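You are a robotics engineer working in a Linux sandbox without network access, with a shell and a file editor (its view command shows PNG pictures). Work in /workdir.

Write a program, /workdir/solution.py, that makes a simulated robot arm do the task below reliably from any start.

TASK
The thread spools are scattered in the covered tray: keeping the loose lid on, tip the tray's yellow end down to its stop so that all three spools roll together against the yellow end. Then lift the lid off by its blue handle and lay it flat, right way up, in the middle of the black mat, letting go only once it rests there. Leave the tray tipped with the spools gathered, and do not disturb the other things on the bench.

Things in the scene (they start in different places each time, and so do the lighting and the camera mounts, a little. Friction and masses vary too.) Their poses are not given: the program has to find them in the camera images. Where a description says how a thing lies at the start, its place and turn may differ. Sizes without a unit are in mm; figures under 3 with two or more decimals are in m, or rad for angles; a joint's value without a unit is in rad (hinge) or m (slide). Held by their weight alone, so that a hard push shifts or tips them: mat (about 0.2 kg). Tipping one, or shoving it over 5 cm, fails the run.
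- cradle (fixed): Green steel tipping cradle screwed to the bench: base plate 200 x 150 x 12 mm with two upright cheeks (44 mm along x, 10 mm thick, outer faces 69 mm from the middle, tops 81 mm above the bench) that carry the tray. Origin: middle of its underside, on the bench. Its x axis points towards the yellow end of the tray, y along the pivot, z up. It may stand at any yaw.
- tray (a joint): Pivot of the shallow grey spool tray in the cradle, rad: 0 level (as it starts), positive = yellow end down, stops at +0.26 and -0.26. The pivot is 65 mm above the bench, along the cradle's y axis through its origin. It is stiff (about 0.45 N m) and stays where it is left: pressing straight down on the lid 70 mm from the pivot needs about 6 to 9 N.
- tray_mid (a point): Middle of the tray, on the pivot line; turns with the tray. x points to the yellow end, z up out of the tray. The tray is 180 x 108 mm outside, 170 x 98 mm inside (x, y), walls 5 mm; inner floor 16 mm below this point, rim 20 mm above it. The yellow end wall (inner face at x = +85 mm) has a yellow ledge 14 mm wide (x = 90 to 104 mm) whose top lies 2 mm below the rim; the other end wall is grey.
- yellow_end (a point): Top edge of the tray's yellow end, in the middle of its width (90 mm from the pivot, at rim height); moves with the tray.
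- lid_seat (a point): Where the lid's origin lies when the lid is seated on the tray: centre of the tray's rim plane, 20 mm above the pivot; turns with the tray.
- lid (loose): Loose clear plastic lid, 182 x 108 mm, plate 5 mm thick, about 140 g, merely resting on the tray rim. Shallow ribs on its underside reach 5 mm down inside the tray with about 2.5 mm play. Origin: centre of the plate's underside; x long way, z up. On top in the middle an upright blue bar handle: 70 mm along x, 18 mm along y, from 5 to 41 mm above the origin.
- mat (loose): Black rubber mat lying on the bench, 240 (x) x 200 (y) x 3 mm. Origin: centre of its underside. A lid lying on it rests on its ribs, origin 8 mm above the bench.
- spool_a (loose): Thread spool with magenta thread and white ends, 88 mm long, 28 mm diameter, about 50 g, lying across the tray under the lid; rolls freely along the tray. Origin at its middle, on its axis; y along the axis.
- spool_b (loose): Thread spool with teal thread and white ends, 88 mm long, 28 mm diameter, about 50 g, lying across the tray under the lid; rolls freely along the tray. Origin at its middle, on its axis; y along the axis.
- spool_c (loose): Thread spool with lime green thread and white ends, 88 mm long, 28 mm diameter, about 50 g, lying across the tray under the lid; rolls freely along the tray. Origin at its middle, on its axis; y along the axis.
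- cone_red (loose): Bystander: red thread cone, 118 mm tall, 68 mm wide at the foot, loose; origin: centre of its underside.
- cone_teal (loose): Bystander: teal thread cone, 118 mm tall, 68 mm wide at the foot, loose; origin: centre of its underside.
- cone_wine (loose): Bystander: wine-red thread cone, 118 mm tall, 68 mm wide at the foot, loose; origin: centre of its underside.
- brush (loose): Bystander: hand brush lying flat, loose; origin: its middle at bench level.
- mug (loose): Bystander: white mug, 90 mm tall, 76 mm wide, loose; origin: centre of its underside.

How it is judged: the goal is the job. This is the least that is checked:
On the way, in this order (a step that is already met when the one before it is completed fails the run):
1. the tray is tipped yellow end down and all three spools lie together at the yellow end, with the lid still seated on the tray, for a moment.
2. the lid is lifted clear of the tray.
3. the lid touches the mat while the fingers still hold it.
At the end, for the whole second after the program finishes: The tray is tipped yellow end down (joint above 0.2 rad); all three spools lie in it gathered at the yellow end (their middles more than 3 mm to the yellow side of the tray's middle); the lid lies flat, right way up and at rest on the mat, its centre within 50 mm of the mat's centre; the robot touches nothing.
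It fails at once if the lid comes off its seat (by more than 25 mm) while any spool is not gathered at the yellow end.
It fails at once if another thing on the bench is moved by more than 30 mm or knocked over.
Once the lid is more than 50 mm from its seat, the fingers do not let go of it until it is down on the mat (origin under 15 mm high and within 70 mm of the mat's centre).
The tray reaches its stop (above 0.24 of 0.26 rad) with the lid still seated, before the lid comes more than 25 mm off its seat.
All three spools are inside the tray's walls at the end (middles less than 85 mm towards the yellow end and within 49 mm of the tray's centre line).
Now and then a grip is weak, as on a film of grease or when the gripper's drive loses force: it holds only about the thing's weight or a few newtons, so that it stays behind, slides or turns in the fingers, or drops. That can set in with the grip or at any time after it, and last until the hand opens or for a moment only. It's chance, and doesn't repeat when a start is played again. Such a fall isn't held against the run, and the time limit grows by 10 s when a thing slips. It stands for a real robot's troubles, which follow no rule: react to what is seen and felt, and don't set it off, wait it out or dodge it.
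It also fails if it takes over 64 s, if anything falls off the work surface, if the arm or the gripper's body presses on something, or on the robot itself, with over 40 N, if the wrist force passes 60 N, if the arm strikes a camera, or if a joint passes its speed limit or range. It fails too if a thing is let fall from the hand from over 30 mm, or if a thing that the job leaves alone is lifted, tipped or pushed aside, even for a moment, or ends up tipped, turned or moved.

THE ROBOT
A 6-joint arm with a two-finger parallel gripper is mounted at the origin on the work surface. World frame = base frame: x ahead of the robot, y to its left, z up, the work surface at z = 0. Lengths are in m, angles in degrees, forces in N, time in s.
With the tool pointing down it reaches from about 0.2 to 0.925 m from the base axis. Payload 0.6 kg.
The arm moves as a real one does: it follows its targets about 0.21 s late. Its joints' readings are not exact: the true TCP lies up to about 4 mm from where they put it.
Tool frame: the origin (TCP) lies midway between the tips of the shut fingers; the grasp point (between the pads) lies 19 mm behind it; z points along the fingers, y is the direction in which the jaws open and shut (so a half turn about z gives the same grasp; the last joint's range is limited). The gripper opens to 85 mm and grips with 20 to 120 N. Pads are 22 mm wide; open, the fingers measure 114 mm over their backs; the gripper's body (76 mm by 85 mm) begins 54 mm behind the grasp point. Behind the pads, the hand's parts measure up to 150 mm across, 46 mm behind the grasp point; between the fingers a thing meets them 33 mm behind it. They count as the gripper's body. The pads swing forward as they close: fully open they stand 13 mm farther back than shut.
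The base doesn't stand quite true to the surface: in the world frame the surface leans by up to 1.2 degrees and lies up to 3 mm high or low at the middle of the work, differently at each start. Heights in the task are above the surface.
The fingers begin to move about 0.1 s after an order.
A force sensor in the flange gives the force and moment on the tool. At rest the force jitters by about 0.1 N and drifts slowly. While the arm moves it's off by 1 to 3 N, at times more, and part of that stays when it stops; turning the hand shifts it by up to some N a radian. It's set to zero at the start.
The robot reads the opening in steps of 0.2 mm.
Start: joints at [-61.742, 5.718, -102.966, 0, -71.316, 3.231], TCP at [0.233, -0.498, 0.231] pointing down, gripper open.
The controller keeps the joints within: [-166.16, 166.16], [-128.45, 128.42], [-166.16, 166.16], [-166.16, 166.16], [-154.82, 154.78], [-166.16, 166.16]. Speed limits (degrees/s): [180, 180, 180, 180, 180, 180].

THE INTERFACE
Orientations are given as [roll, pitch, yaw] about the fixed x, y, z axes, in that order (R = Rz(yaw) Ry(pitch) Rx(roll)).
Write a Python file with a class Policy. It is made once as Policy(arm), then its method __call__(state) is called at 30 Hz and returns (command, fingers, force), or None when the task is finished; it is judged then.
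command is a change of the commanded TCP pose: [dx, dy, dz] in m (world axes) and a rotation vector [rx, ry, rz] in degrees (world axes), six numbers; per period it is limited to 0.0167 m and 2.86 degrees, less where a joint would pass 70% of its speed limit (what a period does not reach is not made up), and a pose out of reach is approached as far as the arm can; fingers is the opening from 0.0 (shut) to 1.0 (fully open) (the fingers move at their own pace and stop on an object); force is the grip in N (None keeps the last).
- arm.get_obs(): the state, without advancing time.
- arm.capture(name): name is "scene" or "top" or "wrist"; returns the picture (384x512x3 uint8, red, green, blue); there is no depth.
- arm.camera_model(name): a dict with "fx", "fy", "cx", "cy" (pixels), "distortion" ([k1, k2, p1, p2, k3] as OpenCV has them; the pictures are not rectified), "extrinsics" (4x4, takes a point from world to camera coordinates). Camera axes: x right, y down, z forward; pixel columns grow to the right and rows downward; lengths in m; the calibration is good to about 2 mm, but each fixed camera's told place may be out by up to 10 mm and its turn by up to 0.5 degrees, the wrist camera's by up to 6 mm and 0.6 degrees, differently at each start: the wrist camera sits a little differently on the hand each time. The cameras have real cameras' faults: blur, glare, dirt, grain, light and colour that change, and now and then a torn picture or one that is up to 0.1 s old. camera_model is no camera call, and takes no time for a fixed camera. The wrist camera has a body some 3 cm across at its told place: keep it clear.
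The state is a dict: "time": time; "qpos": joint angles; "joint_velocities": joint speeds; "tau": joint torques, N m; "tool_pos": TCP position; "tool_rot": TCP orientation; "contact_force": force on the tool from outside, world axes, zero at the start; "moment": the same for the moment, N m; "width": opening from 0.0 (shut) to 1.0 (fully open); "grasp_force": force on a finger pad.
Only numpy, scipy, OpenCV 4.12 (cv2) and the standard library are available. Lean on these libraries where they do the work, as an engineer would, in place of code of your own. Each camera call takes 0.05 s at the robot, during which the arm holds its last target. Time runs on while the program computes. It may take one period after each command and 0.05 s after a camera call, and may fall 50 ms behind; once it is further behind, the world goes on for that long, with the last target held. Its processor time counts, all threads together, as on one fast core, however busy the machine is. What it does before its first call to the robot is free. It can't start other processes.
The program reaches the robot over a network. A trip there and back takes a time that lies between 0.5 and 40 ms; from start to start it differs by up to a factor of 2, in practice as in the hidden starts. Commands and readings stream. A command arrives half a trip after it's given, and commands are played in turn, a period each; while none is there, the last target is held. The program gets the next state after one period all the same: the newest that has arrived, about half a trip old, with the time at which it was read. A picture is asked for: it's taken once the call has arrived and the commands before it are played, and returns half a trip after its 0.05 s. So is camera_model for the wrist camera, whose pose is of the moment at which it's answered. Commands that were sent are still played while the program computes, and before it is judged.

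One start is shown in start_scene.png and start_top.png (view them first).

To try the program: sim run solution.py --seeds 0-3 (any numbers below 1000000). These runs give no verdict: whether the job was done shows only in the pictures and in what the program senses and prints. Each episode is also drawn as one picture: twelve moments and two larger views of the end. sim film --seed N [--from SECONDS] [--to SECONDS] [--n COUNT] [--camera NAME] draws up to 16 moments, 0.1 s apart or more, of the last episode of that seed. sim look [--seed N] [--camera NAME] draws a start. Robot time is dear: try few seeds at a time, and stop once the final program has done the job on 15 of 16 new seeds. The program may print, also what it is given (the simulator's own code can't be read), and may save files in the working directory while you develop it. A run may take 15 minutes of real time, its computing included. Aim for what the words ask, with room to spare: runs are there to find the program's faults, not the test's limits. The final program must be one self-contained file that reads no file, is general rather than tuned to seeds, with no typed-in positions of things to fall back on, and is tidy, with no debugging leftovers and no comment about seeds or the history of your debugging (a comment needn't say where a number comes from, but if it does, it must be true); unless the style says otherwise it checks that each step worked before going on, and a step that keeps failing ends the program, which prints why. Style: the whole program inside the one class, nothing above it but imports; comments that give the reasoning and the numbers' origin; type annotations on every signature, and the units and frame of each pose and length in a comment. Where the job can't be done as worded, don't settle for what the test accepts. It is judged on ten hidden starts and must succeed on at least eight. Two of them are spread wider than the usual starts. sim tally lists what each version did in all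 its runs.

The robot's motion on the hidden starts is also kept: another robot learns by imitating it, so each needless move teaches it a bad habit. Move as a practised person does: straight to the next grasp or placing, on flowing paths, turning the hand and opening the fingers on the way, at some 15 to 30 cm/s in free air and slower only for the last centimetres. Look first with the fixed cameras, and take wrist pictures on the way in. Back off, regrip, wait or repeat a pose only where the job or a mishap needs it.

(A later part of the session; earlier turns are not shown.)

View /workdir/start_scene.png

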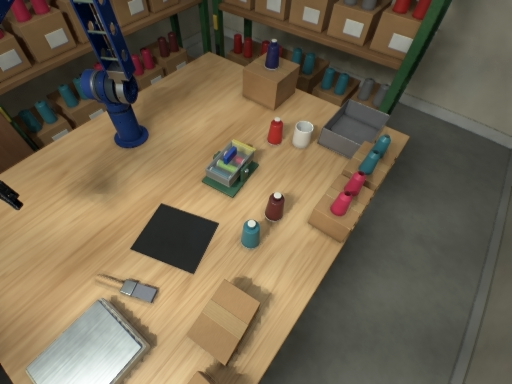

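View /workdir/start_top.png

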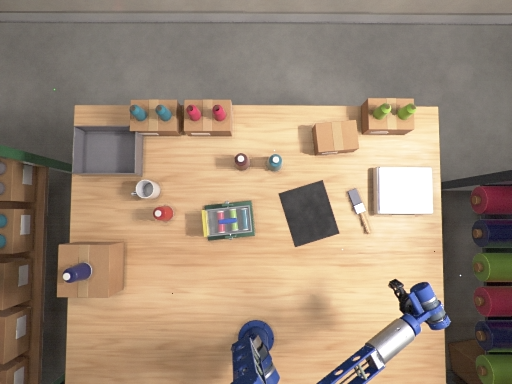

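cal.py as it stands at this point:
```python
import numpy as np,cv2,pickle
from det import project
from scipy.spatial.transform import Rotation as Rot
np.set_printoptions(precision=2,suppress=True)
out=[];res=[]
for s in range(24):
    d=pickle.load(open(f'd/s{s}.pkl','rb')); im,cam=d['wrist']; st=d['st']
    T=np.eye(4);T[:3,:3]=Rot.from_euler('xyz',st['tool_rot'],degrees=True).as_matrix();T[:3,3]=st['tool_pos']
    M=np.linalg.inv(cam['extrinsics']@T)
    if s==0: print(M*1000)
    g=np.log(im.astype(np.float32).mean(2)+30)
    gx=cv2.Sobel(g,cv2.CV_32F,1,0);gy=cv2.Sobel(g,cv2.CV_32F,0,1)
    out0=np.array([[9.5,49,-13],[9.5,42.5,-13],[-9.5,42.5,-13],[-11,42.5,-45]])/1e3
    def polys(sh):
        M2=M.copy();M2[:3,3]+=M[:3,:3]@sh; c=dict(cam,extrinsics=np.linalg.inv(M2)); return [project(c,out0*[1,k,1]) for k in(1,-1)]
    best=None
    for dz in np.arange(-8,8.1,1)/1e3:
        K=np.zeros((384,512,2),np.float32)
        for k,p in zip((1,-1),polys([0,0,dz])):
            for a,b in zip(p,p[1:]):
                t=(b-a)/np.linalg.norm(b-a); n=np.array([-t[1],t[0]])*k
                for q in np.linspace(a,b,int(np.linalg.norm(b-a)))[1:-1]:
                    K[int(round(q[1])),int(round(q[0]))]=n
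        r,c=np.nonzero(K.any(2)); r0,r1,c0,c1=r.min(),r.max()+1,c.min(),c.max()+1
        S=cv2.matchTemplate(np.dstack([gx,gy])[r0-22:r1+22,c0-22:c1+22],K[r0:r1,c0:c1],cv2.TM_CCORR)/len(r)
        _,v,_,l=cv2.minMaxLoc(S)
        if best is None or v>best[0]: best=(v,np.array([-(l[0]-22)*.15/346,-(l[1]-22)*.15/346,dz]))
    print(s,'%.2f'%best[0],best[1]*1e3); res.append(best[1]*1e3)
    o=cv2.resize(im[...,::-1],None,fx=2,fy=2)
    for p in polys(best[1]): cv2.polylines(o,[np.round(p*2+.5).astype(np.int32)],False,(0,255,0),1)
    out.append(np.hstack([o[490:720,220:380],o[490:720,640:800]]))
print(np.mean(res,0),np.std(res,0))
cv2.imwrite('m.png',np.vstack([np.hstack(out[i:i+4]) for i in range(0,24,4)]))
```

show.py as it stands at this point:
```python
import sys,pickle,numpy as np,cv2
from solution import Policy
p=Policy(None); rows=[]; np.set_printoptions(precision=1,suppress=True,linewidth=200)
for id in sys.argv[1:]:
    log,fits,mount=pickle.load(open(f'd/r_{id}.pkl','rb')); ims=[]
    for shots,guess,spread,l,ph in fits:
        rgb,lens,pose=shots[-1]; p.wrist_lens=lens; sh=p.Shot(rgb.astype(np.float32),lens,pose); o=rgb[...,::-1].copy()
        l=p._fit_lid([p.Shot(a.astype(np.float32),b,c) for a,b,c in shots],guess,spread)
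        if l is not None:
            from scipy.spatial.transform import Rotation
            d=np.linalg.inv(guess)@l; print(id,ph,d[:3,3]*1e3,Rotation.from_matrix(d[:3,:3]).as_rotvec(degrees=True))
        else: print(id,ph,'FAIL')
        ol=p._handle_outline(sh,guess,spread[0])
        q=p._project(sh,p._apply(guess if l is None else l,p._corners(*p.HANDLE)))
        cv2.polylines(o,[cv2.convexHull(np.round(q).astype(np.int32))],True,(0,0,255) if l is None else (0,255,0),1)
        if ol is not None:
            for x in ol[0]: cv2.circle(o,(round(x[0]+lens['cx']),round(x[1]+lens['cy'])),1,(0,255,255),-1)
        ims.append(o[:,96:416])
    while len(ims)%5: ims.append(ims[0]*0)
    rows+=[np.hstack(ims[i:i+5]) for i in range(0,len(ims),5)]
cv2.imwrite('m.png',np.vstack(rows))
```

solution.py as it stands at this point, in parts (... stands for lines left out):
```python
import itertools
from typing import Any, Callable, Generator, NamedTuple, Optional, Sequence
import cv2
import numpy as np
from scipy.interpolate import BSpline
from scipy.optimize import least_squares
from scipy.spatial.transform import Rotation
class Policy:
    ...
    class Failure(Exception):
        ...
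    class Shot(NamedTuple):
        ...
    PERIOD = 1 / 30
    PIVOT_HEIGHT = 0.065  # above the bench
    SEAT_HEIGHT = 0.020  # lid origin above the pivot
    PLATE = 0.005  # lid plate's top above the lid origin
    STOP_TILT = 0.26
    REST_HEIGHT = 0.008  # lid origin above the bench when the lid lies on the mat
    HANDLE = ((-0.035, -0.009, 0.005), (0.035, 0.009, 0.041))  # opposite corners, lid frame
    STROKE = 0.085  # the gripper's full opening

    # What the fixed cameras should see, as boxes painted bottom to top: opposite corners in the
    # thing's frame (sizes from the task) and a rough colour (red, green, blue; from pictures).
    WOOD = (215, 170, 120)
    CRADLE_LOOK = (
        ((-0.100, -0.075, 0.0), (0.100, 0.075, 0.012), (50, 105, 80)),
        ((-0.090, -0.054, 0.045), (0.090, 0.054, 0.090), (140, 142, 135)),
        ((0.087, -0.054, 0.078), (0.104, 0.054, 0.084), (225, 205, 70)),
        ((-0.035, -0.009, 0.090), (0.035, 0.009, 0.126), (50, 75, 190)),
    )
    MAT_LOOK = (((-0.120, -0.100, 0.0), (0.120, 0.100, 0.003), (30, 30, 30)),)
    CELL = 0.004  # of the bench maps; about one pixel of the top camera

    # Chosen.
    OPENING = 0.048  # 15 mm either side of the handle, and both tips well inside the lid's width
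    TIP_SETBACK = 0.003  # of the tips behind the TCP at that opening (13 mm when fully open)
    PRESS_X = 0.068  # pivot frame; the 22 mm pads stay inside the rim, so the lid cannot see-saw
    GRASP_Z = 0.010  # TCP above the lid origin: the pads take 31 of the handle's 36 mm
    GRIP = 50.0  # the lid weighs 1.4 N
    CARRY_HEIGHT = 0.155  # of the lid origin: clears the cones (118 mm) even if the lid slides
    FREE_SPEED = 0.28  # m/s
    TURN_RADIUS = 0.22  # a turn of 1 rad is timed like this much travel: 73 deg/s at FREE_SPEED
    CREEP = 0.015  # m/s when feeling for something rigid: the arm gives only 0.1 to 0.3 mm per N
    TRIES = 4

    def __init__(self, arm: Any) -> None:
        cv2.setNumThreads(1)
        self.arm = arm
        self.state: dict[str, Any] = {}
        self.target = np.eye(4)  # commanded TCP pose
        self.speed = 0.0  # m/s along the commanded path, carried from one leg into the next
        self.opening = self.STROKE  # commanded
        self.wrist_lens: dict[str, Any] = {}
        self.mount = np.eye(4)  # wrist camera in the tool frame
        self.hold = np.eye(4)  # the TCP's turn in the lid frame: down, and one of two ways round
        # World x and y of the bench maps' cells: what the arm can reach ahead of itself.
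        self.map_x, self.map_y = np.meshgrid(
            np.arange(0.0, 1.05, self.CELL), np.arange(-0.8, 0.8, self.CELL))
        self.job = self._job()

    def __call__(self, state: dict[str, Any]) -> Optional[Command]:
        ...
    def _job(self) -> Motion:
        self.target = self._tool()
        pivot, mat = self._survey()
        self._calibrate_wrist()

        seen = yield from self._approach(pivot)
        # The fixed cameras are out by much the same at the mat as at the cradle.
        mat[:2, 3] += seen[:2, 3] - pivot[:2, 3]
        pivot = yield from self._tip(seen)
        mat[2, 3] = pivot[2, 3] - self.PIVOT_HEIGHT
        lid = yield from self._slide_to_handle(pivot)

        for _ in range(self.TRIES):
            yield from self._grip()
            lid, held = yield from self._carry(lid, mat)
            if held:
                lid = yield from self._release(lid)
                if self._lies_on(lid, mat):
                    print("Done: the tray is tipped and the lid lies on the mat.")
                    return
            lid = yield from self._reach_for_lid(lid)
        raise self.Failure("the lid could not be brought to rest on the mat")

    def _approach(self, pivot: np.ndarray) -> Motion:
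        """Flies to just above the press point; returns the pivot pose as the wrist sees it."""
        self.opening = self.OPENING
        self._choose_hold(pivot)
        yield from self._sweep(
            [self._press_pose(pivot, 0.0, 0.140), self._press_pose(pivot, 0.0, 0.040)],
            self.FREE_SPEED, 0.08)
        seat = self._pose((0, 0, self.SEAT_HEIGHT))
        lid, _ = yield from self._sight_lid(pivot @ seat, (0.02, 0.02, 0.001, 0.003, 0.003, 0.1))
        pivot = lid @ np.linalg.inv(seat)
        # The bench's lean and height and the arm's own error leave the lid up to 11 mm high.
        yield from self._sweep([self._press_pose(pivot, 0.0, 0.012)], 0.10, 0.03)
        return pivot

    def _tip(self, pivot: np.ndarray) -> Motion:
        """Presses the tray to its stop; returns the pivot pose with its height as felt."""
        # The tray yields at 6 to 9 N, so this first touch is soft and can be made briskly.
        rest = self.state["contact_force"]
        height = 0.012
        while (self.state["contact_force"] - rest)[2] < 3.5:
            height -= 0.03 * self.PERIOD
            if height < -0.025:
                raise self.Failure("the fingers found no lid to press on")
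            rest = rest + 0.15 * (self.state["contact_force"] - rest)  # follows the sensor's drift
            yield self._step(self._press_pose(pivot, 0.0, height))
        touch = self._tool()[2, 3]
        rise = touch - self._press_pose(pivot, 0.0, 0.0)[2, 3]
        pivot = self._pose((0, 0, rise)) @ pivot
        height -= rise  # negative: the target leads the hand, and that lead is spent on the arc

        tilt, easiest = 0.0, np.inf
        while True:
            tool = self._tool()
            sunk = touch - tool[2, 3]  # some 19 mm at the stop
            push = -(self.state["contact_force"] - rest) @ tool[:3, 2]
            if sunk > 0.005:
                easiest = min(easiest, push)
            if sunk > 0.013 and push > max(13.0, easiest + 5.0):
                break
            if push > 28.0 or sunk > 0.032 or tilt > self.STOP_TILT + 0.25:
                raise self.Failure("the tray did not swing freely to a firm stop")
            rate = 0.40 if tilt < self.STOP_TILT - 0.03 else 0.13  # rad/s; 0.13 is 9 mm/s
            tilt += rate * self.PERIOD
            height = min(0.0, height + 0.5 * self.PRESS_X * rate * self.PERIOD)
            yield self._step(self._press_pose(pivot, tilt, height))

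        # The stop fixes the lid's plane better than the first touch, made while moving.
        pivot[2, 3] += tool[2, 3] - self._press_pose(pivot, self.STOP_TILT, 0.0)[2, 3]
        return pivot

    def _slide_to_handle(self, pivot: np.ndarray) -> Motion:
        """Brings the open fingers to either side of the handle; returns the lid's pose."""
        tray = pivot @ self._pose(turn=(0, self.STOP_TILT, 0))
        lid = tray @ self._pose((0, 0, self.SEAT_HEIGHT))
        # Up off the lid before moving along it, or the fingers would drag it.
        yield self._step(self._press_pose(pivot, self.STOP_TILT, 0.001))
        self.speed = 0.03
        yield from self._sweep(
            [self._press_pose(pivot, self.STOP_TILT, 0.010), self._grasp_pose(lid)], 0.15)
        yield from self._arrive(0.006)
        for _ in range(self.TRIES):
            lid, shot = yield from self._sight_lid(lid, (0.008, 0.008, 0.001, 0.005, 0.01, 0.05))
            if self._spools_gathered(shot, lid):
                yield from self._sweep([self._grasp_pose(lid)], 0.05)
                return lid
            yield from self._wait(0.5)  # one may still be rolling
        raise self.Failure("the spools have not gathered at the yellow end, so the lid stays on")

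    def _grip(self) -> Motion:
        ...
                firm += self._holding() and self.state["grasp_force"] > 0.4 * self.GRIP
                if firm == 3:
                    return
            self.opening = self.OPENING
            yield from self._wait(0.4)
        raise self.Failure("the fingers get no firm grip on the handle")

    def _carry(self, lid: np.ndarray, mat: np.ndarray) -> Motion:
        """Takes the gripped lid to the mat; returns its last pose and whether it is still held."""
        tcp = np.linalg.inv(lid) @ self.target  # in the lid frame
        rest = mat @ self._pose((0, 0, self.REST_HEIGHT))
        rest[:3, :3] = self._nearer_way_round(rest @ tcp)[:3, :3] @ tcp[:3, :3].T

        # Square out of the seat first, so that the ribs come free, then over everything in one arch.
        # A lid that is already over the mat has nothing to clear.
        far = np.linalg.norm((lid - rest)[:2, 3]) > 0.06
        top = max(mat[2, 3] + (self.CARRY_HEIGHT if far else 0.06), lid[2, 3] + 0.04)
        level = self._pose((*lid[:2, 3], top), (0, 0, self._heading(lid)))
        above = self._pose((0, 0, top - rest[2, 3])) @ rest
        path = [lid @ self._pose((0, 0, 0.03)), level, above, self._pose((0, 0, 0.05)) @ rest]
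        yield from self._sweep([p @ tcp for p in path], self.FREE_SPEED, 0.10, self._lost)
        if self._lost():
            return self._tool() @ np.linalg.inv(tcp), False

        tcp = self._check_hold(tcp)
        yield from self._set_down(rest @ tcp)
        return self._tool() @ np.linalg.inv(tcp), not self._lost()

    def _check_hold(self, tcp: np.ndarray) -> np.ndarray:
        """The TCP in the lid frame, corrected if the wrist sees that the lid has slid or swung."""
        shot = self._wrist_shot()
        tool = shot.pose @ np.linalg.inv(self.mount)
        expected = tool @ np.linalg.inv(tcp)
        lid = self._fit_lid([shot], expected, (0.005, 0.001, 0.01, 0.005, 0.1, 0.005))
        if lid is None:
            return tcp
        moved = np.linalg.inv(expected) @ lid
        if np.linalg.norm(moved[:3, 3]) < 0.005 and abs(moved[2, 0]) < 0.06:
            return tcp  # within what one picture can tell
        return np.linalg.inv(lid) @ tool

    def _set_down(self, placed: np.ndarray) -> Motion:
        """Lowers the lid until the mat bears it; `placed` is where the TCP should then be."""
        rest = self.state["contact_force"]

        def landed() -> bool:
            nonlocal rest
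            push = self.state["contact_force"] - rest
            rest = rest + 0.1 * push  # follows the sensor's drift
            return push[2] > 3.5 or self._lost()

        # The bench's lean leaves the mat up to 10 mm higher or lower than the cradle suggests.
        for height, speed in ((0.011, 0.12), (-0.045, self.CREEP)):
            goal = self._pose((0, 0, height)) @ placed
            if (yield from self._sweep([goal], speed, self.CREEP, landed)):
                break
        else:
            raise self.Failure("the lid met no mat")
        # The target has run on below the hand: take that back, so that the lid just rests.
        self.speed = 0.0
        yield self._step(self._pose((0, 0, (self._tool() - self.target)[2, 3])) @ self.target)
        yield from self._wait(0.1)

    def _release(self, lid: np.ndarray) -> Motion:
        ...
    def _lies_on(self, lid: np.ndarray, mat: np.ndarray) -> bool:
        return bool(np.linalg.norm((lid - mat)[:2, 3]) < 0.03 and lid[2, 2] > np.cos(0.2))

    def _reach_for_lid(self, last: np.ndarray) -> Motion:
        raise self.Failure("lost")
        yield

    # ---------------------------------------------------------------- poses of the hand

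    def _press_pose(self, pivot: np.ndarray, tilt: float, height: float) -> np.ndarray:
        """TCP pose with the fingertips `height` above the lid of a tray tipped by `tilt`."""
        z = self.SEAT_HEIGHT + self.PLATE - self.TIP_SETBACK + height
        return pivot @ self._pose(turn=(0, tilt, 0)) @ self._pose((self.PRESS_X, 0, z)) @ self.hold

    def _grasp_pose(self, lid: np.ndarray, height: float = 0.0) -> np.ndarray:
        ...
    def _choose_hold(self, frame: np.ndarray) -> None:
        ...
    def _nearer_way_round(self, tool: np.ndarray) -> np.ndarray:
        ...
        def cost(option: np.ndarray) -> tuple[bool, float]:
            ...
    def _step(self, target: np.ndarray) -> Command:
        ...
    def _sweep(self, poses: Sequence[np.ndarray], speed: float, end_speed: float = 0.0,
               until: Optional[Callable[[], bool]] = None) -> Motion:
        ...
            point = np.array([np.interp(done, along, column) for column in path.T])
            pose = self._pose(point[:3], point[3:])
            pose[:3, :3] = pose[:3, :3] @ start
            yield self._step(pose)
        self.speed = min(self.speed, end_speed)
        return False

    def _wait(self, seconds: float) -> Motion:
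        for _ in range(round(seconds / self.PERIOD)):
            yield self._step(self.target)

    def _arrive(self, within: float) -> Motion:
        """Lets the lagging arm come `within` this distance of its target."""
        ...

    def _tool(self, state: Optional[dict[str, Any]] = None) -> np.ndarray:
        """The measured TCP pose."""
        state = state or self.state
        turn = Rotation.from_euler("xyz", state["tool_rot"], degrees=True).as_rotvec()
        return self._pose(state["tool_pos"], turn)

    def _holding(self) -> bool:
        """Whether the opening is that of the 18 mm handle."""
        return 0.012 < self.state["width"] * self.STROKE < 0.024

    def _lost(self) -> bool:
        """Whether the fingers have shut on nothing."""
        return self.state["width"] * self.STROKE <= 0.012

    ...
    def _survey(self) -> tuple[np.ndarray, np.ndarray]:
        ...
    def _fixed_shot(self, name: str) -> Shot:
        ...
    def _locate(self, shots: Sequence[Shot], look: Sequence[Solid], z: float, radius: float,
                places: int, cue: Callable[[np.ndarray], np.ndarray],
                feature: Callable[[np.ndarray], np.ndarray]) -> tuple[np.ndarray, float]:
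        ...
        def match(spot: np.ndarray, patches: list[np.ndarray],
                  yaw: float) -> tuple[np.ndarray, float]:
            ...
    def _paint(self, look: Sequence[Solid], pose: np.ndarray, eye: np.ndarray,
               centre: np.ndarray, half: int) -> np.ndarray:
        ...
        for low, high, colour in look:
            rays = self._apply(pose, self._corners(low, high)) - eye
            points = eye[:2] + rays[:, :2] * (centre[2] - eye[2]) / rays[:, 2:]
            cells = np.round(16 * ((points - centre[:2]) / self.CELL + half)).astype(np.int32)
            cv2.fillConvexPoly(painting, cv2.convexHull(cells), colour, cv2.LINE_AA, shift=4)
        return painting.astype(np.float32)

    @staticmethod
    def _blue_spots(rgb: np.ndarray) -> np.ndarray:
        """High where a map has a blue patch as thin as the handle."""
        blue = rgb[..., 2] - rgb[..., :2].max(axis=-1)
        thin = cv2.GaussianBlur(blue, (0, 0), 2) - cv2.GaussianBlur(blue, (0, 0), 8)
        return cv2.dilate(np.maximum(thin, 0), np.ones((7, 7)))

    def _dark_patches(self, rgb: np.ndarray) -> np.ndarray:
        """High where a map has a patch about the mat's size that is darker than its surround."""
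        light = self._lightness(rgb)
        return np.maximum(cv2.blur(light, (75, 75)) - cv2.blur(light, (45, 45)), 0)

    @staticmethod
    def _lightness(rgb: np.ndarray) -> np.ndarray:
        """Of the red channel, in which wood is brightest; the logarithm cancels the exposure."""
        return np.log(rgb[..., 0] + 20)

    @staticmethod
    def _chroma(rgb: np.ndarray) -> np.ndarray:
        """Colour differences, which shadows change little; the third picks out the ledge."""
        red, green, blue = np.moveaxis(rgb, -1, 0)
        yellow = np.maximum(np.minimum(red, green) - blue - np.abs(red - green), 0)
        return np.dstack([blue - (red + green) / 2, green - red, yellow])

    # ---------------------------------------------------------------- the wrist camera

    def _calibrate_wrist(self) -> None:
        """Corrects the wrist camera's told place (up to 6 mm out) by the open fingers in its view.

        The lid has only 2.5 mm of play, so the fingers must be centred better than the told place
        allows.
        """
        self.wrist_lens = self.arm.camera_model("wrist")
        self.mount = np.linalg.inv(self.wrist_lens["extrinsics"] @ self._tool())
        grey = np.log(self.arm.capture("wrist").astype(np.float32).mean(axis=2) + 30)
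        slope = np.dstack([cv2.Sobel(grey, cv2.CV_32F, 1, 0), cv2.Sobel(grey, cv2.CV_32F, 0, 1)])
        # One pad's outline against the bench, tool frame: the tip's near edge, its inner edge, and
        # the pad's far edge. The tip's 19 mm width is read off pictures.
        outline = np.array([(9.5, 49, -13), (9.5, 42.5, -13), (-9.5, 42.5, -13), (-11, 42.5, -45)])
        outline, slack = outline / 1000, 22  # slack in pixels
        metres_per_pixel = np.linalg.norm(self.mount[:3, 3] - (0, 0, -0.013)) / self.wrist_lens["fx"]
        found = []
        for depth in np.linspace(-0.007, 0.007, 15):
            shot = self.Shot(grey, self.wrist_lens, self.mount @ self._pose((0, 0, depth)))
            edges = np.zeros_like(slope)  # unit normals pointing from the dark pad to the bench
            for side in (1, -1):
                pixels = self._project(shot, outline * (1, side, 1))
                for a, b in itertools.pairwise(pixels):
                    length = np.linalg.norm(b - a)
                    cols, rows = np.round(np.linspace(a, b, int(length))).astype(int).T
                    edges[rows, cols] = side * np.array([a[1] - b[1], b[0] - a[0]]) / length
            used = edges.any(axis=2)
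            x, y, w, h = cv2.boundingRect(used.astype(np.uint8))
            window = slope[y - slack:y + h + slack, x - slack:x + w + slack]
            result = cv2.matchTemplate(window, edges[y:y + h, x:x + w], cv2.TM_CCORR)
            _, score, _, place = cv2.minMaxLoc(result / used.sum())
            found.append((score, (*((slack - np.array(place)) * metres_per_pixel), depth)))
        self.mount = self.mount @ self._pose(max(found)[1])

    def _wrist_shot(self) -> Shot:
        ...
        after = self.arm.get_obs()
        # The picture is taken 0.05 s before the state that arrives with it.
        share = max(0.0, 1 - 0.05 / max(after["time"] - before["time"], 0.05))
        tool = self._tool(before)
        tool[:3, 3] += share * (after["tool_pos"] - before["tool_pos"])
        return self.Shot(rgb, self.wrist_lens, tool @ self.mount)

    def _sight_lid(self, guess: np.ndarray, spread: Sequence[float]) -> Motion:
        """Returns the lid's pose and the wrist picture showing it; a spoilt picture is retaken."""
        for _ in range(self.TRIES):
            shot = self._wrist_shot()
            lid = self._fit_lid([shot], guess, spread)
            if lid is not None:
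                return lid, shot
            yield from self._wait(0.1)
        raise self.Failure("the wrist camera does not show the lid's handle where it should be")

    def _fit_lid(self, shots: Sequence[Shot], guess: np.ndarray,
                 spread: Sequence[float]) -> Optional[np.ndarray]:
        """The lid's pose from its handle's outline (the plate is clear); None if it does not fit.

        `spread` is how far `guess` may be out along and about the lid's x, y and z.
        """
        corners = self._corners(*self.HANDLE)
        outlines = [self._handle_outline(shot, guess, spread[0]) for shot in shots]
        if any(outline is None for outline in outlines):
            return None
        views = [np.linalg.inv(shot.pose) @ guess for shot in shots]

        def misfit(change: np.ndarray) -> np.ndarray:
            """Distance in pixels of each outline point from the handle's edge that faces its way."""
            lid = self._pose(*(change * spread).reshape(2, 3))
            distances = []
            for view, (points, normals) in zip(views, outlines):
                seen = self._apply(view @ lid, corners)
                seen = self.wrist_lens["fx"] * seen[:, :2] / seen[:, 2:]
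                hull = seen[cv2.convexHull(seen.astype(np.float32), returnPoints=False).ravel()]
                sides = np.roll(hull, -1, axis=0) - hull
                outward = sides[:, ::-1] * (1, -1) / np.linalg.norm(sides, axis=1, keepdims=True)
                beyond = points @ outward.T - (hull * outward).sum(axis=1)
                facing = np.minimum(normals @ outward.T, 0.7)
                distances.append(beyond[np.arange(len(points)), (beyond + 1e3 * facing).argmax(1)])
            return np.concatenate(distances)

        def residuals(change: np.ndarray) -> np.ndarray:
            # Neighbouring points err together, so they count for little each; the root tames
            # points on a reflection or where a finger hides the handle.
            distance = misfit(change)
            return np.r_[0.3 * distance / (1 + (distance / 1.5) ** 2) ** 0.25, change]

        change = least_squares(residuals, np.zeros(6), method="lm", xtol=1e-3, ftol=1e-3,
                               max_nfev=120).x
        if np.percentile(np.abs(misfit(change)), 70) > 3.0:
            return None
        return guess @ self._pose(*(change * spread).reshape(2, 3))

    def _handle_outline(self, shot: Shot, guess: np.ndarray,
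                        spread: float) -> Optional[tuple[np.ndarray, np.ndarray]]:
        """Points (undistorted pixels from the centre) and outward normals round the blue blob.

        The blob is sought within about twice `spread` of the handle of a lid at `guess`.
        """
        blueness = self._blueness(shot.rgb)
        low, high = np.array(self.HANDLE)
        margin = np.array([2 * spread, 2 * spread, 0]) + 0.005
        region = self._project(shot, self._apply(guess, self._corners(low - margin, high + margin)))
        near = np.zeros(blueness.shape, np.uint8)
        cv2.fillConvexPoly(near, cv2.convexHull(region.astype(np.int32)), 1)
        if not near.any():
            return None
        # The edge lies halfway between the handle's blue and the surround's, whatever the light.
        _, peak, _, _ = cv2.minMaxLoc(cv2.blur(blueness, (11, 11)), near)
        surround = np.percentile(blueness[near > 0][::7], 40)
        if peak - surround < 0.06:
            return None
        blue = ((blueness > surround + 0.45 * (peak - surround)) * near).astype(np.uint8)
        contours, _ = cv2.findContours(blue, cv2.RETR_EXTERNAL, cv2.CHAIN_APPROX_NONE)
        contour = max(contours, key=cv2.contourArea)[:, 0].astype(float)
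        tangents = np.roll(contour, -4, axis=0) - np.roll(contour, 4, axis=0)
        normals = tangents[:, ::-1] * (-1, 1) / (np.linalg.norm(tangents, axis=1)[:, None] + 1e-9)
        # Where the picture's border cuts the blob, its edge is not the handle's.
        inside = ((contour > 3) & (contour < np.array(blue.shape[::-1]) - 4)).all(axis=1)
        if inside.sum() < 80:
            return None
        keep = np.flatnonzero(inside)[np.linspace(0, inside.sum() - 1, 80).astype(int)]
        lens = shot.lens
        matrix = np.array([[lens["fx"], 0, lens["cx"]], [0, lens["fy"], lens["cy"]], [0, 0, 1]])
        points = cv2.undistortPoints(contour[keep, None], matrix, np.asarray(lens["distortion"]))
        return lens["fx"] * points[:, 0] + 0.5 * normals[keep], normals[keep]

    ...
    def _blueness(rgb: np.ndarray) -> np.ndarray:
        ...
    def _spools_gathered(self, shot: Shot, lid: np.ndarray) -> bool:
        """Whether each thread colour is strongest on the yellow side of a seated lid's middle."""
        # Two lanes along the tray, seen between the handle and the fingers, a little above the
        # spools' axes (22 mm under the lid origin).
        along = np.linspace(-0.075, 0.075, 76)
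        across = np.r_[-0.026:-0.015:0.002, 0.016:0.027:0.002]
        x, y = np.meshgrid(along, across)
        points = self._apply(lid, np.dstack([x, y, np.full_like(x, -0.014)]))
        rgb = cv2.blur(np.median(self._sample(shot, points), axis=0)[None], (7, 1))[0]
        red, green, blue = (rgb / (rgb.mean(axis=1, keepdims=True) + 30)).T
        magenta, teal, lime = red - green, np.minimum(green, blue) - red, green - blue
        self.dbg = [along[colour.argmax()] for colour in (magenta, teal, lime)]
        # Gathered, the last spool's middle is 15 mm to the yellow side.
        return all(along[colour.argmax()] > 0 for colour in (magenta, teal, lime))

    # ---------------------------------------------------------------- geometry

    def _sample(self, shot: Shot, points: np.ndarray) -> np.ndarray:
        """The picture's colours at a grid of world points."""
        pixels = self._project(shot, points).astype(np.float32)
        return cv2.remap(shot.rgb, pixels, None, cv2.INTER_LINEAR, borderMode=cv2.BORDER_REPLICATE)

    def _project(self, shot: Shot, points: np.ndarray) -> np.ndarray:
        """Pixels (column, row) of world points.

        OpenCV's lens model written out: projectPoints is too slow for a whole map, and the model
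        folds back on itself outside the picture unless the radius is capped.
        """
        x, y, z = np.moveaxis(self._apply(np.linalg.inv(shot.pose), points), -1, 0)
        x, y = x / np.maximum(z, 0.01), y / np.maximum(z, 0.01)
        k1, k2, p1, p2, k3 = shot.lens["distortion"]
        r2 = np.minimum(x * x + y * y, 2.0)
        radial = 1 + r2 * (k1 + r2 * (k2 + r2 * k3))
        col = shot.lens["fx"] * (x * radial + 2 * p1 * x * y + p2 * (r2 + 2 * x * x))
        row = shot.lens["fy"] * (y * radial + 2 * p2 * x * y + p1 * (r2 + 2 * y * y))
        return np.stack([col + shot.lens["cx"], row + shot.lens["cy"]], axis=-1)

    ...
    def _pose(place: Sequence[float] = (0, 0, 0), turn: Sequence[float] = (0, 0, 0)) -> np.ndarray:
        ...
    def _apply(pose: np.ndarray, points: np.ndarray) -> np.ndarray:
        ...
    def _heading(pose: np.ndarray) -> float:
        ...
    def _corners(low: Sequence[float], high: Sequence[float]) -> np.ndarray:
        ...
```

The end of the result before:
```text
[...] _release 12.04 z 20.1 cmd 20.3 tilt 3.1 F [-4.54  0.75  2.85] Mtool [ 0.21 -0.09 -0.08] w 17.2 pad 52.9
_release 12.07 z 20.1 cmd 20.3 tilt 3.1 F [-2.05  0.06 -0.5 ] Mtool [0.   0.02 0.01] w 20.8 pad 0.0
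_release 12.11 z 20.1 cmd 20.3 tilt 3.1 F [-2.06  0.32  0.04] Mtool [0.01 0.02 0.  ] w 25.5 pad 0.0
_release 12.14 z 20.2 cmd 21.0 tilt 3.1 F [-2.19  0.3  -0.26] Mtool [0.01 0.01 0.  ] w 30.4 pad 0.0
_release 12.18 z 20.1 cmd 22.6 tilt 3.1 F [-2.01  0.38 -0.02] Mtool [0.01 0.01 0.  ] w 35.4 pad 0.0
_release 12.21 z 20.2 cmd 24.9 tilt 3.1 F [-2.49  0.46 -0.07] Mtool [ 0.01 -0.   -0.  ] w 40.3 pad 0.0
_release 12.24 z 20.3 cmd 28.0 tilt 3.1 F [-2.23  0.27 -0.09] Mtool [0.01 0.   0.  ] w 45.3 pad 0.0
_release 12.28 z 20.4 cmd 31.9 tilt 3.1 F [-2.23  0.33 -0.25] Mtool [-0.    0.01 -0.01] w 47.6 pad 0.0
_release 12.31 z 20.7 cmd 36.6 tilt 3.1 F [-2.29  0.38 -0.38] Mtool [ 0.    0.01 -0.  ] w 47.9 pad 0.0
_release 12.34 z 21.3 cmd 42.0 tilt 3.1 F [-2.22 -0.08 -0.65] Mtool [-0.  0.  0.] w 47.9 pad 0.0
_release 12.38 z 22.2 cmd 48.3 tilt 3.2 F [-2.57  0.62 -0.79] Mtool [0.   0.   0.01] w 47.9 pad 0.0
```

```bash
cd /workdir; sed -i 's/g=np.log(im.astype(np.float32).mean(2)+30)/g=im.astype(np.float32).mean(2)\/50/' cal.py; python3 cal.py | paste - - - 
python3 - <<'E'
s=open('solution.py').read()
s=s.replace("        corners = self._corners(*self.HANDLE)\n        outlines","        low, high = np.array(self.HANDLE)\n        corners = self._corners(low + self.ROUNDING, high - self.ROUNDING)\n        outlines")
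s=s.replace('''                seen = self.wrist_lens["fx"] * seen[:, :2] / seen[:, 2:]
                hull = seen[cv2.convexHull(seen.astype(np.float32), returnPoints=False).ravel()]
''','''                scale = self.wrist_lens["fx"] / seen[:, 2:]  # pixels per m
                seen = scale * seen[:, :2]
                order = cv2.convexHull(seen.astype(np.float32), returnPoints=False).ravel()
                hull = seen[order]
''')
s=s.replace("beyond = points @ outward.T - (hull * outward).sum(axis=1)","rounding = self.ROUNDING * (scale[order, 0] + scale[np.roll(order, -1), 0]) / 2\n                beyond = points @ outward.T - (hull * outward).sum(axis=1) - rounding")
s=s.replace("    STROKE = 0.085","    ROUNDING = 0.003\n    STROKE = 0.085")
open('solution.py','w').write(s)
E
cat > off3.py <<'E'
import sys,pickle,glob,numpy as np,cv2
from solution import Policy
from scipy.spatial.transform import Rotation
p=Policy(None); np.set_printoptions(precision=1,suppress=True,linewidth=200)
for r in (0.001,0.002,0.003,0.004):
  p.ROUNDING=r; print('r',r)
  for f in sorted(glob.glob('d/r_*')):
    log,fits,mount=pickle.load(open(f,'rb')); out=[]
    for shots,guess,spread,l,ph in fits:
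        rgb,lens,pose=shots[-1]; p.wrist_lens=lens
        if ph not in('_slide_to_handle','_carry'): continue
        l=p._fit_lid([p.Shot(rgb.astype(np.float32),lens,pose@p._pose((0,0,-.002)))],guess,(0.005,0.003,0.01,0.005,0.1,0.02))
        if l is None: out.append('FAIL'); continue
        d=np.linalg.inv(guess)@l; out.append((ph[:6],d[:3,3]*1e3,Rotation.from_matrix(d[:3,:3]).as_rotvec(degrees=True)[1].round(1).item()))
    print(f,out)
E
python3 off3.py
```

```text
[[  -1.12 -944.68 -327.98   85.38]	 [1000.     -1.32    0.38    4.63]	 [  -0.79 -327.98  944.69 -141.32]
 [   0.      0.      0.   1000.  ]]	0 6.20 [-1.73 -3.47  1.  ]	1 3.29 [ 4.34 -2.17  1.  ]
2 4.11 [-0.87 -3.47 -1.  ]	3 3.96 [0. 0. 3.]	4 4.59 [ 0.    3.03 -3.  ]
5 3.34 [-1.3   5.64  0.  ]	6 4.67 [-1.73 -0.87  5.  ]	7 4.80 [1.73 0.   2.  ]
8 4.37 [ 2.17 -1.3   1.  ]	9 3.66 [-2.6  0.   2. ]	10 6.05 [ 3.9  -2.17 -3.  ]
11 5.52 [-1.73 -3.47 -2.  ]	12 3.34 [0.43 1.73 5.  ]	13 5.52 [-3.03 -0.43  3.  ]
14 4.47 [-1.3 -2.6  1. ]	15 3.60 [6.07 0.43 4.  ]	16 4.21 [ 1.3  -3.47  3.  ]
17 3.36 [1.3  3.47 5.  ]	18 2.47 [-0.87 -3.9   3.  ]	19 2.82 [ 3.47 -0.43  0.  ]
20 3.77 [0. 0. 3.]	21 3.41 [0.   2.17 3.  ]	22 3.37 [-0.87 -0.87 -2.  ]
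23 6.84 [-0.43 -2.17  5.  ]	[ 0.34 -0.6   1.62] [2.26 2.42 2.46]	
r 0.001
d/r_518_160.pkl [('_slide', array([ 6.3,  0.9, -6.1]), 0.2), ('_carry', array([ 0.1, -0.6, -4.9]), 2.4)]
d/r_518_46.pkl [('_slide', array([ 5.1, -1.4, -6.6]), 0.9), ('_carry', array([ 2.7, -0.7, -4.8]), 0.4)]
d/r_616_50.pkl [('_slide', array([-1.2,  0.7, -7.8]), -3.2), ('_carry', array([ 1.5,  0.2, -5.8]), -2.7)]
d/r_624_128.pkl [('_slide', array([ 5.6, -1.2, -5.6]), 0.2), ('_carry', array([ 2.2,  0.1, -4.9]), -1.0)]
r 0.002
d/r_518_160.pkl [('_slide', array([ 5.7,  0.9, -4.8]), -0.4), ('_carry', array([-0.7, -0.5, -3.4]), 1.9)]
d/r_518_46.pkl [('_slide', array([ 4.5, -1.4, -5.3]), 0.4), ('_carry', array([ 2.1, -0.7, -3.6]), -0.2)]
d/r_616_50.pkl [('_slide', array([-0.6,  0.7, -6.5]), -2.6), ('_carry', array([ 2. ,  0.2, -4.5]), -2.1)]
d/r_624_128.pkl [('_slide', array([ 5. , -1.2, -4.3]), -0.2), ('_carry', array([ 1.6,  0.1, -3.7]), -1.4)]
r 0.003
d/r_518_160.pkl [('_slide', array([ 5.1,  1. , -3.4]), -0.8), ('_carry', array([-0.6, -0.7, -2.8]), 0.7)]
d/r_518_46.pkl [('_slide', array([ 3.9, -1.4, -4. ]), -0.1), ('_carry', array([ 1.6, -0.6, -2.3]), -1.0)]
d/r_616_50.pkl [('_slide', array([ 0.9,  0.4, -4.4]), -3.4), ('_carry', array([ 2.5,  0.2, -3.3]), -1.4)]
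d/r_624_128.pkl [('_slide', array([ 4.5, -1.1, -3.1]), -0.7), ('_carry', array([ 1.1,  0.1, -2.4]), -1.8)]
r 0.004
d/r_518_160.pkl [('_slide', array([ 4.6,  1. , -2.2]), -1.4), ('_carry', array([-1.1, -0.7, -1.6]), -0.1)]
d/r_518_46.pkl [('_slide', array([ 1.9, -1.1, -1.3]), 1.7), ('_carry', array([ 1.1, -0.6, -1.1]), -1.7)]
d/r_616_50.pkl [('_slide', array([ 1.3,  0.4, -3.3]), -2.6), ('_carry', array([ 2.8,  0.2, -2.2]), -0.5)]
d/r_624_128.pkl [('_slide', array([ 4.1, -1.1, -1.9]), -1.5), ('_carry', array([ 0.5,  0.1, -1.1]), -2.3)]
```

```bash
cd /workdir; python3 - <<'E'
s=open('solution.py').read()
def rep(a,b,new):
    global s
    i=s.index(a); j=s.index(b,i); s=s[:i]+new+s[j:]
def sub(a,b):
    global s
    assert s.count(a)==1,(a,s.count(a)); s=s.replace(a,b)
sub("    ROUNDING = 0.003\n","")
sub("    CELL = 0.004  # of the bench maps; about one pixel of the top camera\n","    CELL = 0.004  # of the bench maps; about one pixel of the top camera\n    ROUNDING = 0.004  # of the handle's edges as they appear in wrist pictures\n")
sub("[(9.5, 49, -13), (9.5, 42.5, -13), (-9.5, 42.5, -13), (-11, 42.5, -45)]","[(9.5, 49, -13), (9.5, 43, -13), (-9.5, 43, -13), (-11, 43, -45)]")
sub("""        # One pad's outline against the bench, tool frame: the tip's near edge, its inner edge, and
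        # the pad's far edge. The tip's 19 mm width is read off pictures.""","""        # One pad's outline against the bench (tool frame, mm): the tip's near edge, its inner edge
        # and the pad's far edge. The task's sizes, trimmed to what the pictures show.""")
sub("        self.hold = np.eye(4)","        self.sighted = False  # whether the wrist camera has seen the handle yet\n        self.hold = np.eye(4)")
rep("        lid = yield from self._slide_to_handle(pivot)\n","    def _approach",'''        lid = seat = yield from self._slide_to_handle(pivot)

        for _ in range(self.TRIES):
            yield from self._grip(seated=np.linalg.norm((lid - seat)[:3, 3]) < 0.015)
            placed = yield from self._carry(lid, mat)
            if placed:
                yield from self._release()
            lid, shot = yield from self._look_for_lid(lid, mat)
            if placed and np.linalg.norm((lid - mat)[:2, 3]) < 0.03 and lid[2, 2] > np.cos(0.25):
                print("Done: the tray is tipped and the lid lies on the mat.")
                return
            print("The lid has slipped; taking it again.")
            lid = yield from self._reach_for_lid(lid, shot)
        raise self.Failure("the lid could not be brought to rest on the mat")

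''')
sub("(0.02, 0.02, 0.001, 0.003, 0.003, 0.1)","(0.02, 0.02, 0.003, 0.003, 0.003, 0.1)")
rep("        rest = self.state[\"contact_force\"]\n        height = 0.012","        touch = self._tool()",'''        feeler = self._feeler()
        height = 0.012
        rest = self.state["contact_force"]
        while not feeler():
            height -= 0.03 * self.PERIOD
            if height < -0.025:
                raise self.Failure("the fingers found no lid to press on")
            yield self._step(self._press_pose(pivot, 0.0, height))
''')
rep("            lid, shot = yield from self._sight_lid(lid, (0.008","    def _carry",'''            lid, shot = yield from self._sight_lid(lid, (0.008, 0.005, 0.001, 0.005, 0.01, 0.05))
            if not self.sighted:
                raise self.Failure("the wrist camera does not show the lid's handle")
            if self._spools_gathered(shot, lid):
                yield from self._sweep([self._grasp_pose(lid)], 0.05)
                return lid
            yield from self._wait(0.5)  # one may still be rolling
        raise self.Failure("the spools have not gathered at the yellow end, so the lid stays on")

    def _grip(self, seated: bool) -> Motion:
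        """Shuts the fingers on the handle. A grip that feels weak is made anew on a `seated` lid.

        Anywhere else the lid may not be let go, so it is carried with what grip there is.
        """
        for _ in range(self.TRIES):
            self.opening = 0.0
            firm = 0
            for _ in range(round(0.7 / self.PERIOD)):  # the fingers need 0.4 s
                yield self._step(self.target)
                firm += self.state["grasp_force"] > 0.4 * self.GRIP
                if firm == 2 or self._lost():
                    return
            if not seated:
                return
            self.opening = self.OPENING
            yield from self._wait(0.35)
        raise self.Failure("the fingers get no firm grip on the handle")

''')
sub('''"""Takes the gripped lid to the mat; returns its last pose and whether it is still held."""''','''"""Takes the gripped lid down onto the mat; returns whether it is still in the fingers."""''')
rep("        yield from self._sweep([p @ tcp for p in path]","    def _check_hold",'''        yield from self._sweep([p @ tcp for p in path], self.FREE_SPEED, 0.10, self._lost)
        if not self._lost():
            yield from self._set_down(rest @ self._check_hold(tcp))
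        return not self._lost()

''')
sub("if np.linalg.norm(moved[:3, 3]) < 0.005 and abs(moved[2, 0]) < 0.06:\n            return tcp  # within what one picture can tell","if np.linalg.norm(moved[:3, 3]) < 0.007 and abs(moved[2, 0]) < 0.08:\n            return tcp  # one picture is only good to about 3 mm and 0.04 rad")
rep("        rest = self.state[\"contact_force\"]\n\n        def landed","    # ---------------------------------------------------------------- poses of the hand",'''        feeler = self._feeler()
        # The bench's lean leaves the mat up to 10 mm higher or lower than the cradle suggests.
        for height, speed in ((0.010, 0.12), (-0.045, self.CREEP)):
            goal = self._pose((0, 0, height)) @ placed
            if (yield from self._sweep([goal], speed, self.CREEP, lambda: feeler() or self._lost())):
                yield from self._ease_off(0.0)
                return
        raise self.Failure("the lid met no mat")

    def _release(self) -> Motion:
        """Lets go and rises clear of the handle."""
        self.opening = self.OPENING
        for _ in range(round(1.0 / self.PERIOD)):
            yield self._step(self.target)
            if self.state["width"] * self.STROKE > 0.024:
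                yield from self._sweep([self._pose((0, 0, self.HOVER)) @ self.target], 0.20)
                return
        raise self.Failure("the fingers do not open")

    def _look_for_lid(self, taken: np.ndarray, mat: np.ndarray) -> Motion:
        """Returns the pose of the lid that has left the fingers, and the picture showing it.

        `taken` is where the lid lay when it was gripped.
        """
        # Let go or dropped, it should be right under the hand. Failing that, it is somewhere on
        # its way, all of which the wrist sees from 0.3 m up.
        near, wide = self.target.copy(), self.target.copy()
        if self._lost():
            self.speed = 0.0
            near[:2, 3] = self._tool()[:2, 3]
            near[2, 3] = max(near[2, 3], mat[2, 3] + 0.10)
        wide[:3, 3] = (*(taken + mat)[:2, 3] / 2, mat[2, 3] + 0.30)
        up = self._pose((0, 0, wide[2, 3] - near[2, 3])) @ near
        self.opening = self.OPENING
        for path in ([near], [up, wide]):
            yield from self._sweep(path, self.FREE_SPEED)
            yield from self._arrive(0.005)
            for _ in range(2):
                shot = self._wrist_shot()
                lid = self._find_lid(shot, mat[2, 3])
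                if lid is not None:
                    return lid, shot
                yield from self._wait(0.2)
        raise self.Failure("the lid is not to be seen lying handle up")

    def _reach_for_lid(self, lid: np.ndarray, first: Shot) -> Motion:
        """Brings the open fingers down round a slipped lid's handle; returns the lid's pose."""
        self._choose_hold(lid)
        hover = self._grasp_pose(lid, self.HOVER)
        over = self._pose((0, 0, max(0.0, (self.target - hover)[2, 3]))) @ hover
        yield from self._sweep([over, hover], self.FREE_SPEED)
        yield from self._arrive(0.003)
        # Two views fix height and tilt better than one, unless the lid has moved between them.
        shot = self._wrist_shot()
        for shots in ([first, shot], [shot]):
            fitted = self._fit_lid(shots, lid, (0.015, 0.015, 0.015, 0.1, 0.1, 0.1))
            if fitted is not None:
                lid = fitted
                break
        feeler = self._feeler()
        above_handle, last_bit = self._grasp_pose(lid, 0.035), self._grasp_pose(lid, 0.006)
        if ((yield from self._sweep([above_handle, last_bit], 0.08, self.CREEP, feeler))
                or (yield from self._sweep([self._grasp_pose(lid)], self.CREEP, 0.0, feeler))):
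            # The tips have met the plate, which is thus higher than it looked.
            yield from self._ease_off(0.005)
            lid = self.target @ np.linalg.inv(self._grasp_pose(np.eye(4)))
        yield from self._arrive(0.003)
        return lid

''')
sub("    GRIP = 50.0","    HOVER = 0.055  # above the grasp: the tips clear the handle by 25 mm\n    GRIP = 50.0")
rep("    def _holding","    def _lost",'''    def _feeler(self) -> Callable[[], bool]:
        """A test, to be called every period, of whether something has begun to push the hand up."""
        rest = self.state["contact_force"][2]

        def touched() -> bool:
            nonlocal rest
            push = self.state["contact_force"][2] - rest
            rest += 0.1 * push  # follows the sensor's offset, which wanders while the arm moves
            return bool(push > 3.5)

        return touched

''')
sub('''"""Whether the fingers have shut on nothing."""''','''"""Whether the fingers have shut well past the handle's 18 mm."""''')
sub("    def _wait(self",'''    def _ease_off(self, height: float) -> Motion:
        """After a touch, draws the target, which has run on, back to `height` above the hand."""
        self.speed = 0.0
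        rise = (self._tool() - self.target)[2, 3] + height
        yield self._step(self._pose((0, 0, rise)) @ self.target)
        yield from self._wait(0.1)

    def _wait(self''')
rep("    def _sight_lid","    def _fit_lid",'''    def _sight_lid(self, guess: np.ndarray, spread: Sequence[float]) -> Motion:
        """Returns the lid's pose and a wrist picture; `guess` stands if two pictures are spoilt."""
        shot = self._wrist_shot()
        lid = self._fit_lid([shot], guess, spread)
        if lid is None:
            yield from self._wait(0.1)
            shot = self._wrist_shot()
            lid = self._fit_lid([shot], guess, spread)
        self.sighted |= lid is not None
        return guess if lid is None else lid, shot

    def _find_lid(self, shot: Shot, bench: float) -> Optional[np.ndarray]:
        """The pose of a lid lying anywhere in the picture, over a bench at world height `bench`."""
        blue = (self._blueness(shot.rgb) > 0.1).astype(np.uint8)
        contours, _ = cv2.findContours(blue, cv2.RETR_EXTERNAL, cv2.CHAIN_APPROX_NONE)
        for contour in sorted(contours, key=cv2.contourArea, reverse=True)[:3]:
            rays = np.c_[self._undistort(shot, contour[:, 0]), np.ones(len(contour))]
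            rays = rays @ shot.pose[:3, :3].T
            eye = shot.pose[:3, 3]
            # The handle's middle is 30 mm up on the bench and 110 mm up on the tray: start from
            # the height at which the blob has the handle's length, 80 mm when seen at a slant.
            per_depth = (rays[:, :2] / -rays[:, 2:]).astype(np.float32)
            centre, sides, angle = cv2.minAreaRect(per_depth)
            z = np.clip(eye[2] - 0.080 / max(*sides, 1e-3), bench + 0.03, bench + 0.12)
            yaw = np.radians(angle + (90 if sides[1] > sides[0] else 0))
            lid = self._pose((*(eye[:2] + np.array(centre) * (eye[2] - z)), z - 0.023), (0, 0, yaw))
            lid = self._fit_lid([shot], lid, (0.015, 0.015, 0.03, 0.15, 0.15, 0.3))
            if lid is not None and -0.03 < lid[2, 3] - bench < 0.14 and lid[2, 2] > 0.7:
                return lid
        return None

''')
rep("        low, high = np.array(self.HANDLE)\n        corners","        views = ",'''        # The edge lies about halfway between the handle's blue and the surround's. An overexposed
        # handle pales towards cyan, and then a lower cut is needed.
        for cut in (0.45, 0.22):
            outlines = [self._handle_outline(shot, guess, spread[0], cut) for shot in shots]
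            if all(outline is not None for outline in outlines):
                lid, misfit = self._fit_outlines(shots, outlines, guess, spread)
                if misfit < 3.0:
                    return lid
        return None

    def _fit_outlines(self, shots: Sequence[Shot], outlines: Sequence[Outline], guess: np.ndarray,
                      spread: Sequence[float]) -> tuple[np.ndarray, float]:
        """The lid pose that fits best, and the misfit in pixels that 70 % of the points stay in."""
        low, high = np.array(self.HANDLE)
        corners = self._corners(low + self.ROUNDING, high - self.ROUNDING)
''')
rep("        if np.percentile(np.abs(misfit(change)), 70)","        \"\"\"Points (undist",'''        lid = guess @ self._pose(*(change * spread).reshape(2, 3))
        return lid, float(np.percentile(np.abs(misfit(change)), 70))

    def _handle_outline(self, shot: Shot, guess: np.ndarray, spread: float,
                        cut: float) -> Optional[Outline]:
''')
sub("        The blob is sought within about twice `spread` of the handle of a lid at `guess`.\n","        The blob is sought within about twice `spread` of the handle of a lid at `guess`. Its edge\n        is drawn at the share `cut` of the way from the surround's blueness to the handle's.\n")
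sub("        # The edge lies halfway between the handle's blue and the surround's, whatever the light.\n","")
sub("surround + 0.45 * (peak","surround + cut * (peak")
rep("        lens = shot.lens\n        matrix","    @staticmethod\n    def _blueness",'''        points = shot.lens["fx"] * self._undistort(shot, contour[keep])
        return points + 0.5 * normals[keep], normals[keep]  # the contour runs half a pixel inside

''')
sub("    def _project(self",'''    @staticmethod
    def _undistort(shot: Shot, pixels: np.ndarray) -> np.ndarray:
        """The pixels' rays as x and y at unit depth in the camera frame."""
        lens = shot.lens
        matrix = np.array([[lens["fx"], 0, lens["cx"]], [0, lens["fy"], lens["cy"]], [0, 0, 1]])
        distortion = np.asarray(lens["distortion"])
        return cv2.undistortPoints(pixels[:, None].astype(float), matrix, distortion)[:, 0]

    def _project(self''')
sub("    Solid = ","    Outline = tuple[np.ndarray, np.ndarray]\n    Solid = ")
rep("        \"\"\"Whether each thread colour","    # ---------------------------------------------------------------- geometry",'''        """Whether all three spools lie on the yellow side of the middle of the seated `lid`."""
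        # Gathered, the last one is at 15 mm; a spool at the other end would be at -71 mm.
        return min(self._spool_places(shot, lid)) > 0.003

    def _spool_places(self, shot: Shot, lid: np.ndarray) -> list[float]:
        """Lid-frame x of the magenta, teal and lime spool, as seen through the seated lid."""
        # Two lanes along the tray that show between the handle and the fingers, at the height of
        # the spools' axes, 22 mm under the lid origin.
        along = np.linspace(-0.085, 0.085, 86)
        x, y = np.meshgrid(along, np.r_[-0.026:-0.017:0.002, 0.018:0.027:0.002])
        points = self._apply(lid, np.dstack([x, y, np.full_like(x, -0.022)]))
        rgb = np.median(self._sample(shot, points), axis=0)
        red, green, blue = (rgb / (rgb.mean(axis=1, keepdims=True) + 30)).T
        places = []
        for colour in (red - green, np.minimum(green, blue) - red, green - blue):
            # The 28 mm stretch with the most of the colour; the cap keeps a bright part of a
            # spool from outweighing a shaded one.
            share = np.clip((colour - np.median(colour)) / np.ptp(colour), 0, 0.4)
            places.append(float(along[np.convolve(share, np.hanning(19), "same").argmax()]))
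        return places

''')
open('solution.py','w').write(s)
w=open('wrap.txt').read().replace("np.array(getattr(s,'dbg',0))*1e3","np.array(s._spool_places(shot,lid))*1e3")
open('wrap.txt','w').write(w)
E
sed -i 's/guess,spread\[0\])/guess,spread[0],.45)/' show.py
cat > off3.py <<'E'
import sys,pickle,glob,numpy as np,cv2,time
from solution import Policy
from scipy.spatial.transform import Rotation
p=Policy(None); np.set_printoptions(precision=1,suppress=True,linewidth=200)
for f in sorted(glob.glob('d/r_*')):
    log,fits,mount=pickle.load(open(f,'rb')); print(f)
    for shots,guess,spread,l0,ph in fits:
        rgb,lens,pose=shots[-1]; p.wrist_lens=lens; sh=p.Shot(rgb.astype(np.float32),lens,pose@p._pose((0,0,-.002)))
        def D(l):
            if l is None: return 'FAIL'
            if l[:3,0]@guess[:3,0]<0: l=l@p._pose(turn=(0,0,np.pi))
            d=np.linalg.inv(guess)@l; return str(d[:3,3]*1e3)+str(Rotation.from_matrix(d[:3,:3]).as_rotvec(degrees=True))
        l=p._fit_lid([sh],guess,spread); t=time.time(); l2=p._find_lid(sh,0.); t=time.time()-t
        print('  ',ph[:8],D(l),'find',D(l2),'%.0fms'%(t*1e3), np.array(p._spool_places(sh,l))*1e3 if 'slide' in ph and l is not None else '')
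E
python3 off3.py
```

```text
d/r_518_160.pkl
   _approac [-6.9  4.8  0.5][0.  0.  0.7] find [-8.1  4.6  5.8][-1.5  2.2  0.6] 12ms 
   _slide_t [ 3.4  1.  -0.7][-0.   0.  -0.5] find [ 7.6  0.5 -3.6][-0.7 -9.2 -0.5] 11ms [73. 45. 13.]
   _carry [-1.1 -0.6 -1.6][ 0.  -0.1 -0. ] find [-2.5 -3.6 -0.2][-4.6  1.8 -1.3] 12ms 
   _release [-4.3  1.9  3.6][1.4 0.2 2.8] find [-6.5  0.7  7.1][-0.6  3.4  1.9] 20ms 
   _release [-3.8  1.   2.2][-1.5  0.1  2.2] find [-5.3  2.2  4.4][-0.1  2.1  3. ] 25ms 
   _release [-4.2  0.8  4.3][-0.7  0.1  1.6] find [-5.9  2.4  6.3][2.1 2.3 2.9] 25ms 
   _release [-4.6  2.1  4.4][2.1 0.2 2.6] find [-6.4  2.3  7.6][2.2 2.5 2.8] 27ms 
d/r_518_46.pkl
   _approac [-2.   5.3  0.3][-0.  -0.  -1.1] find [-1.   4.6  3.4][-2.1 -0.8 -1.2] 21ms 
   _slide_t [ 1.9 -1.  -0.6][-0.   0.1  0. ] find [ 5.9 -0.9 -4.1][ 0.8 -7.3  0.6] 17ms [43. 71. 13.]
   _carry [ 1.1 -0.6 -1.1][ 0.  -1.7 -0. ] find [ 0.8 -0.7 -0.6][-0.2 -2.3  0. ] 20ms 
   _release [-2.8  0.6  4.4][-0.1 -0.1  0. ] find [-3.8  0.5  6. ][-0.2  0.9 -0. ] 14ms 
d/r_616_50.pkl
   _approac [ 2.9  5.8 -0.1][ 0.   0.  -1.8] find [-1.2  7.4 -2.6][ 3.2  6.4 -1.7] 18ms 
   _approac [ 3.7  5.5 -0.3][ 0.  -0.  -2.2] find [ -2.3   6.7 -12. ][ 1.2 -2.2 -1.5] 20ms 
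   _slide_t [ 2.3  0.2 -0.8][-0.  -0.1  1. ] find [ 6.7 -0.7  2.9][-1.6 -8.3  0.6] 10ms [15. 69. 43.]
   _slide_t [ 0.6  0.3 -0.7][-0.  -0.1  0.9] find [ 6.4 -0.3  3.5][-0.8 -8.6  0.6] 15ms [17. 71. 45.]
   _carry [ 5.2 -0.   1.1][ 0.  -1.6  0. ] find [ 3.   1.1 -1.8][ 1.3 -0.9 -0.3] 9ms 
   _release [3.4 0.6 4.3][ 0.5  0.1 -0.2] find [4.6 0.8 5.9][ 0.9 -1.8 -0.3] 11ms 
d/r_624_128.pkl
   _approac [-11.    2.    0.1][-0.  -0.   0.7] find [-10.3  -0.3   0.4][-5.1 -2.   1.5] 12ms 
   _slide_t [ 2.9 -1.  -0.6][-0.1  0.   0. ] find [ 6.4 -1.5 -2.7][-0.8 -8.1  0.5] 13ms [17. 75. 47.]
   _carry [ 0.3  0.1 -0.9][-0.1 -1.8  0.1] find [-0.1 -0.2 -0.5][-0.9 -1.5  0.3] 15ms 
   _release [-1.4 -0.1  3.8][ 0.9 -0.1  0.8] find [-2.1 -0.   5.3][ 0.9 -0.2  0.6] 12ms
```

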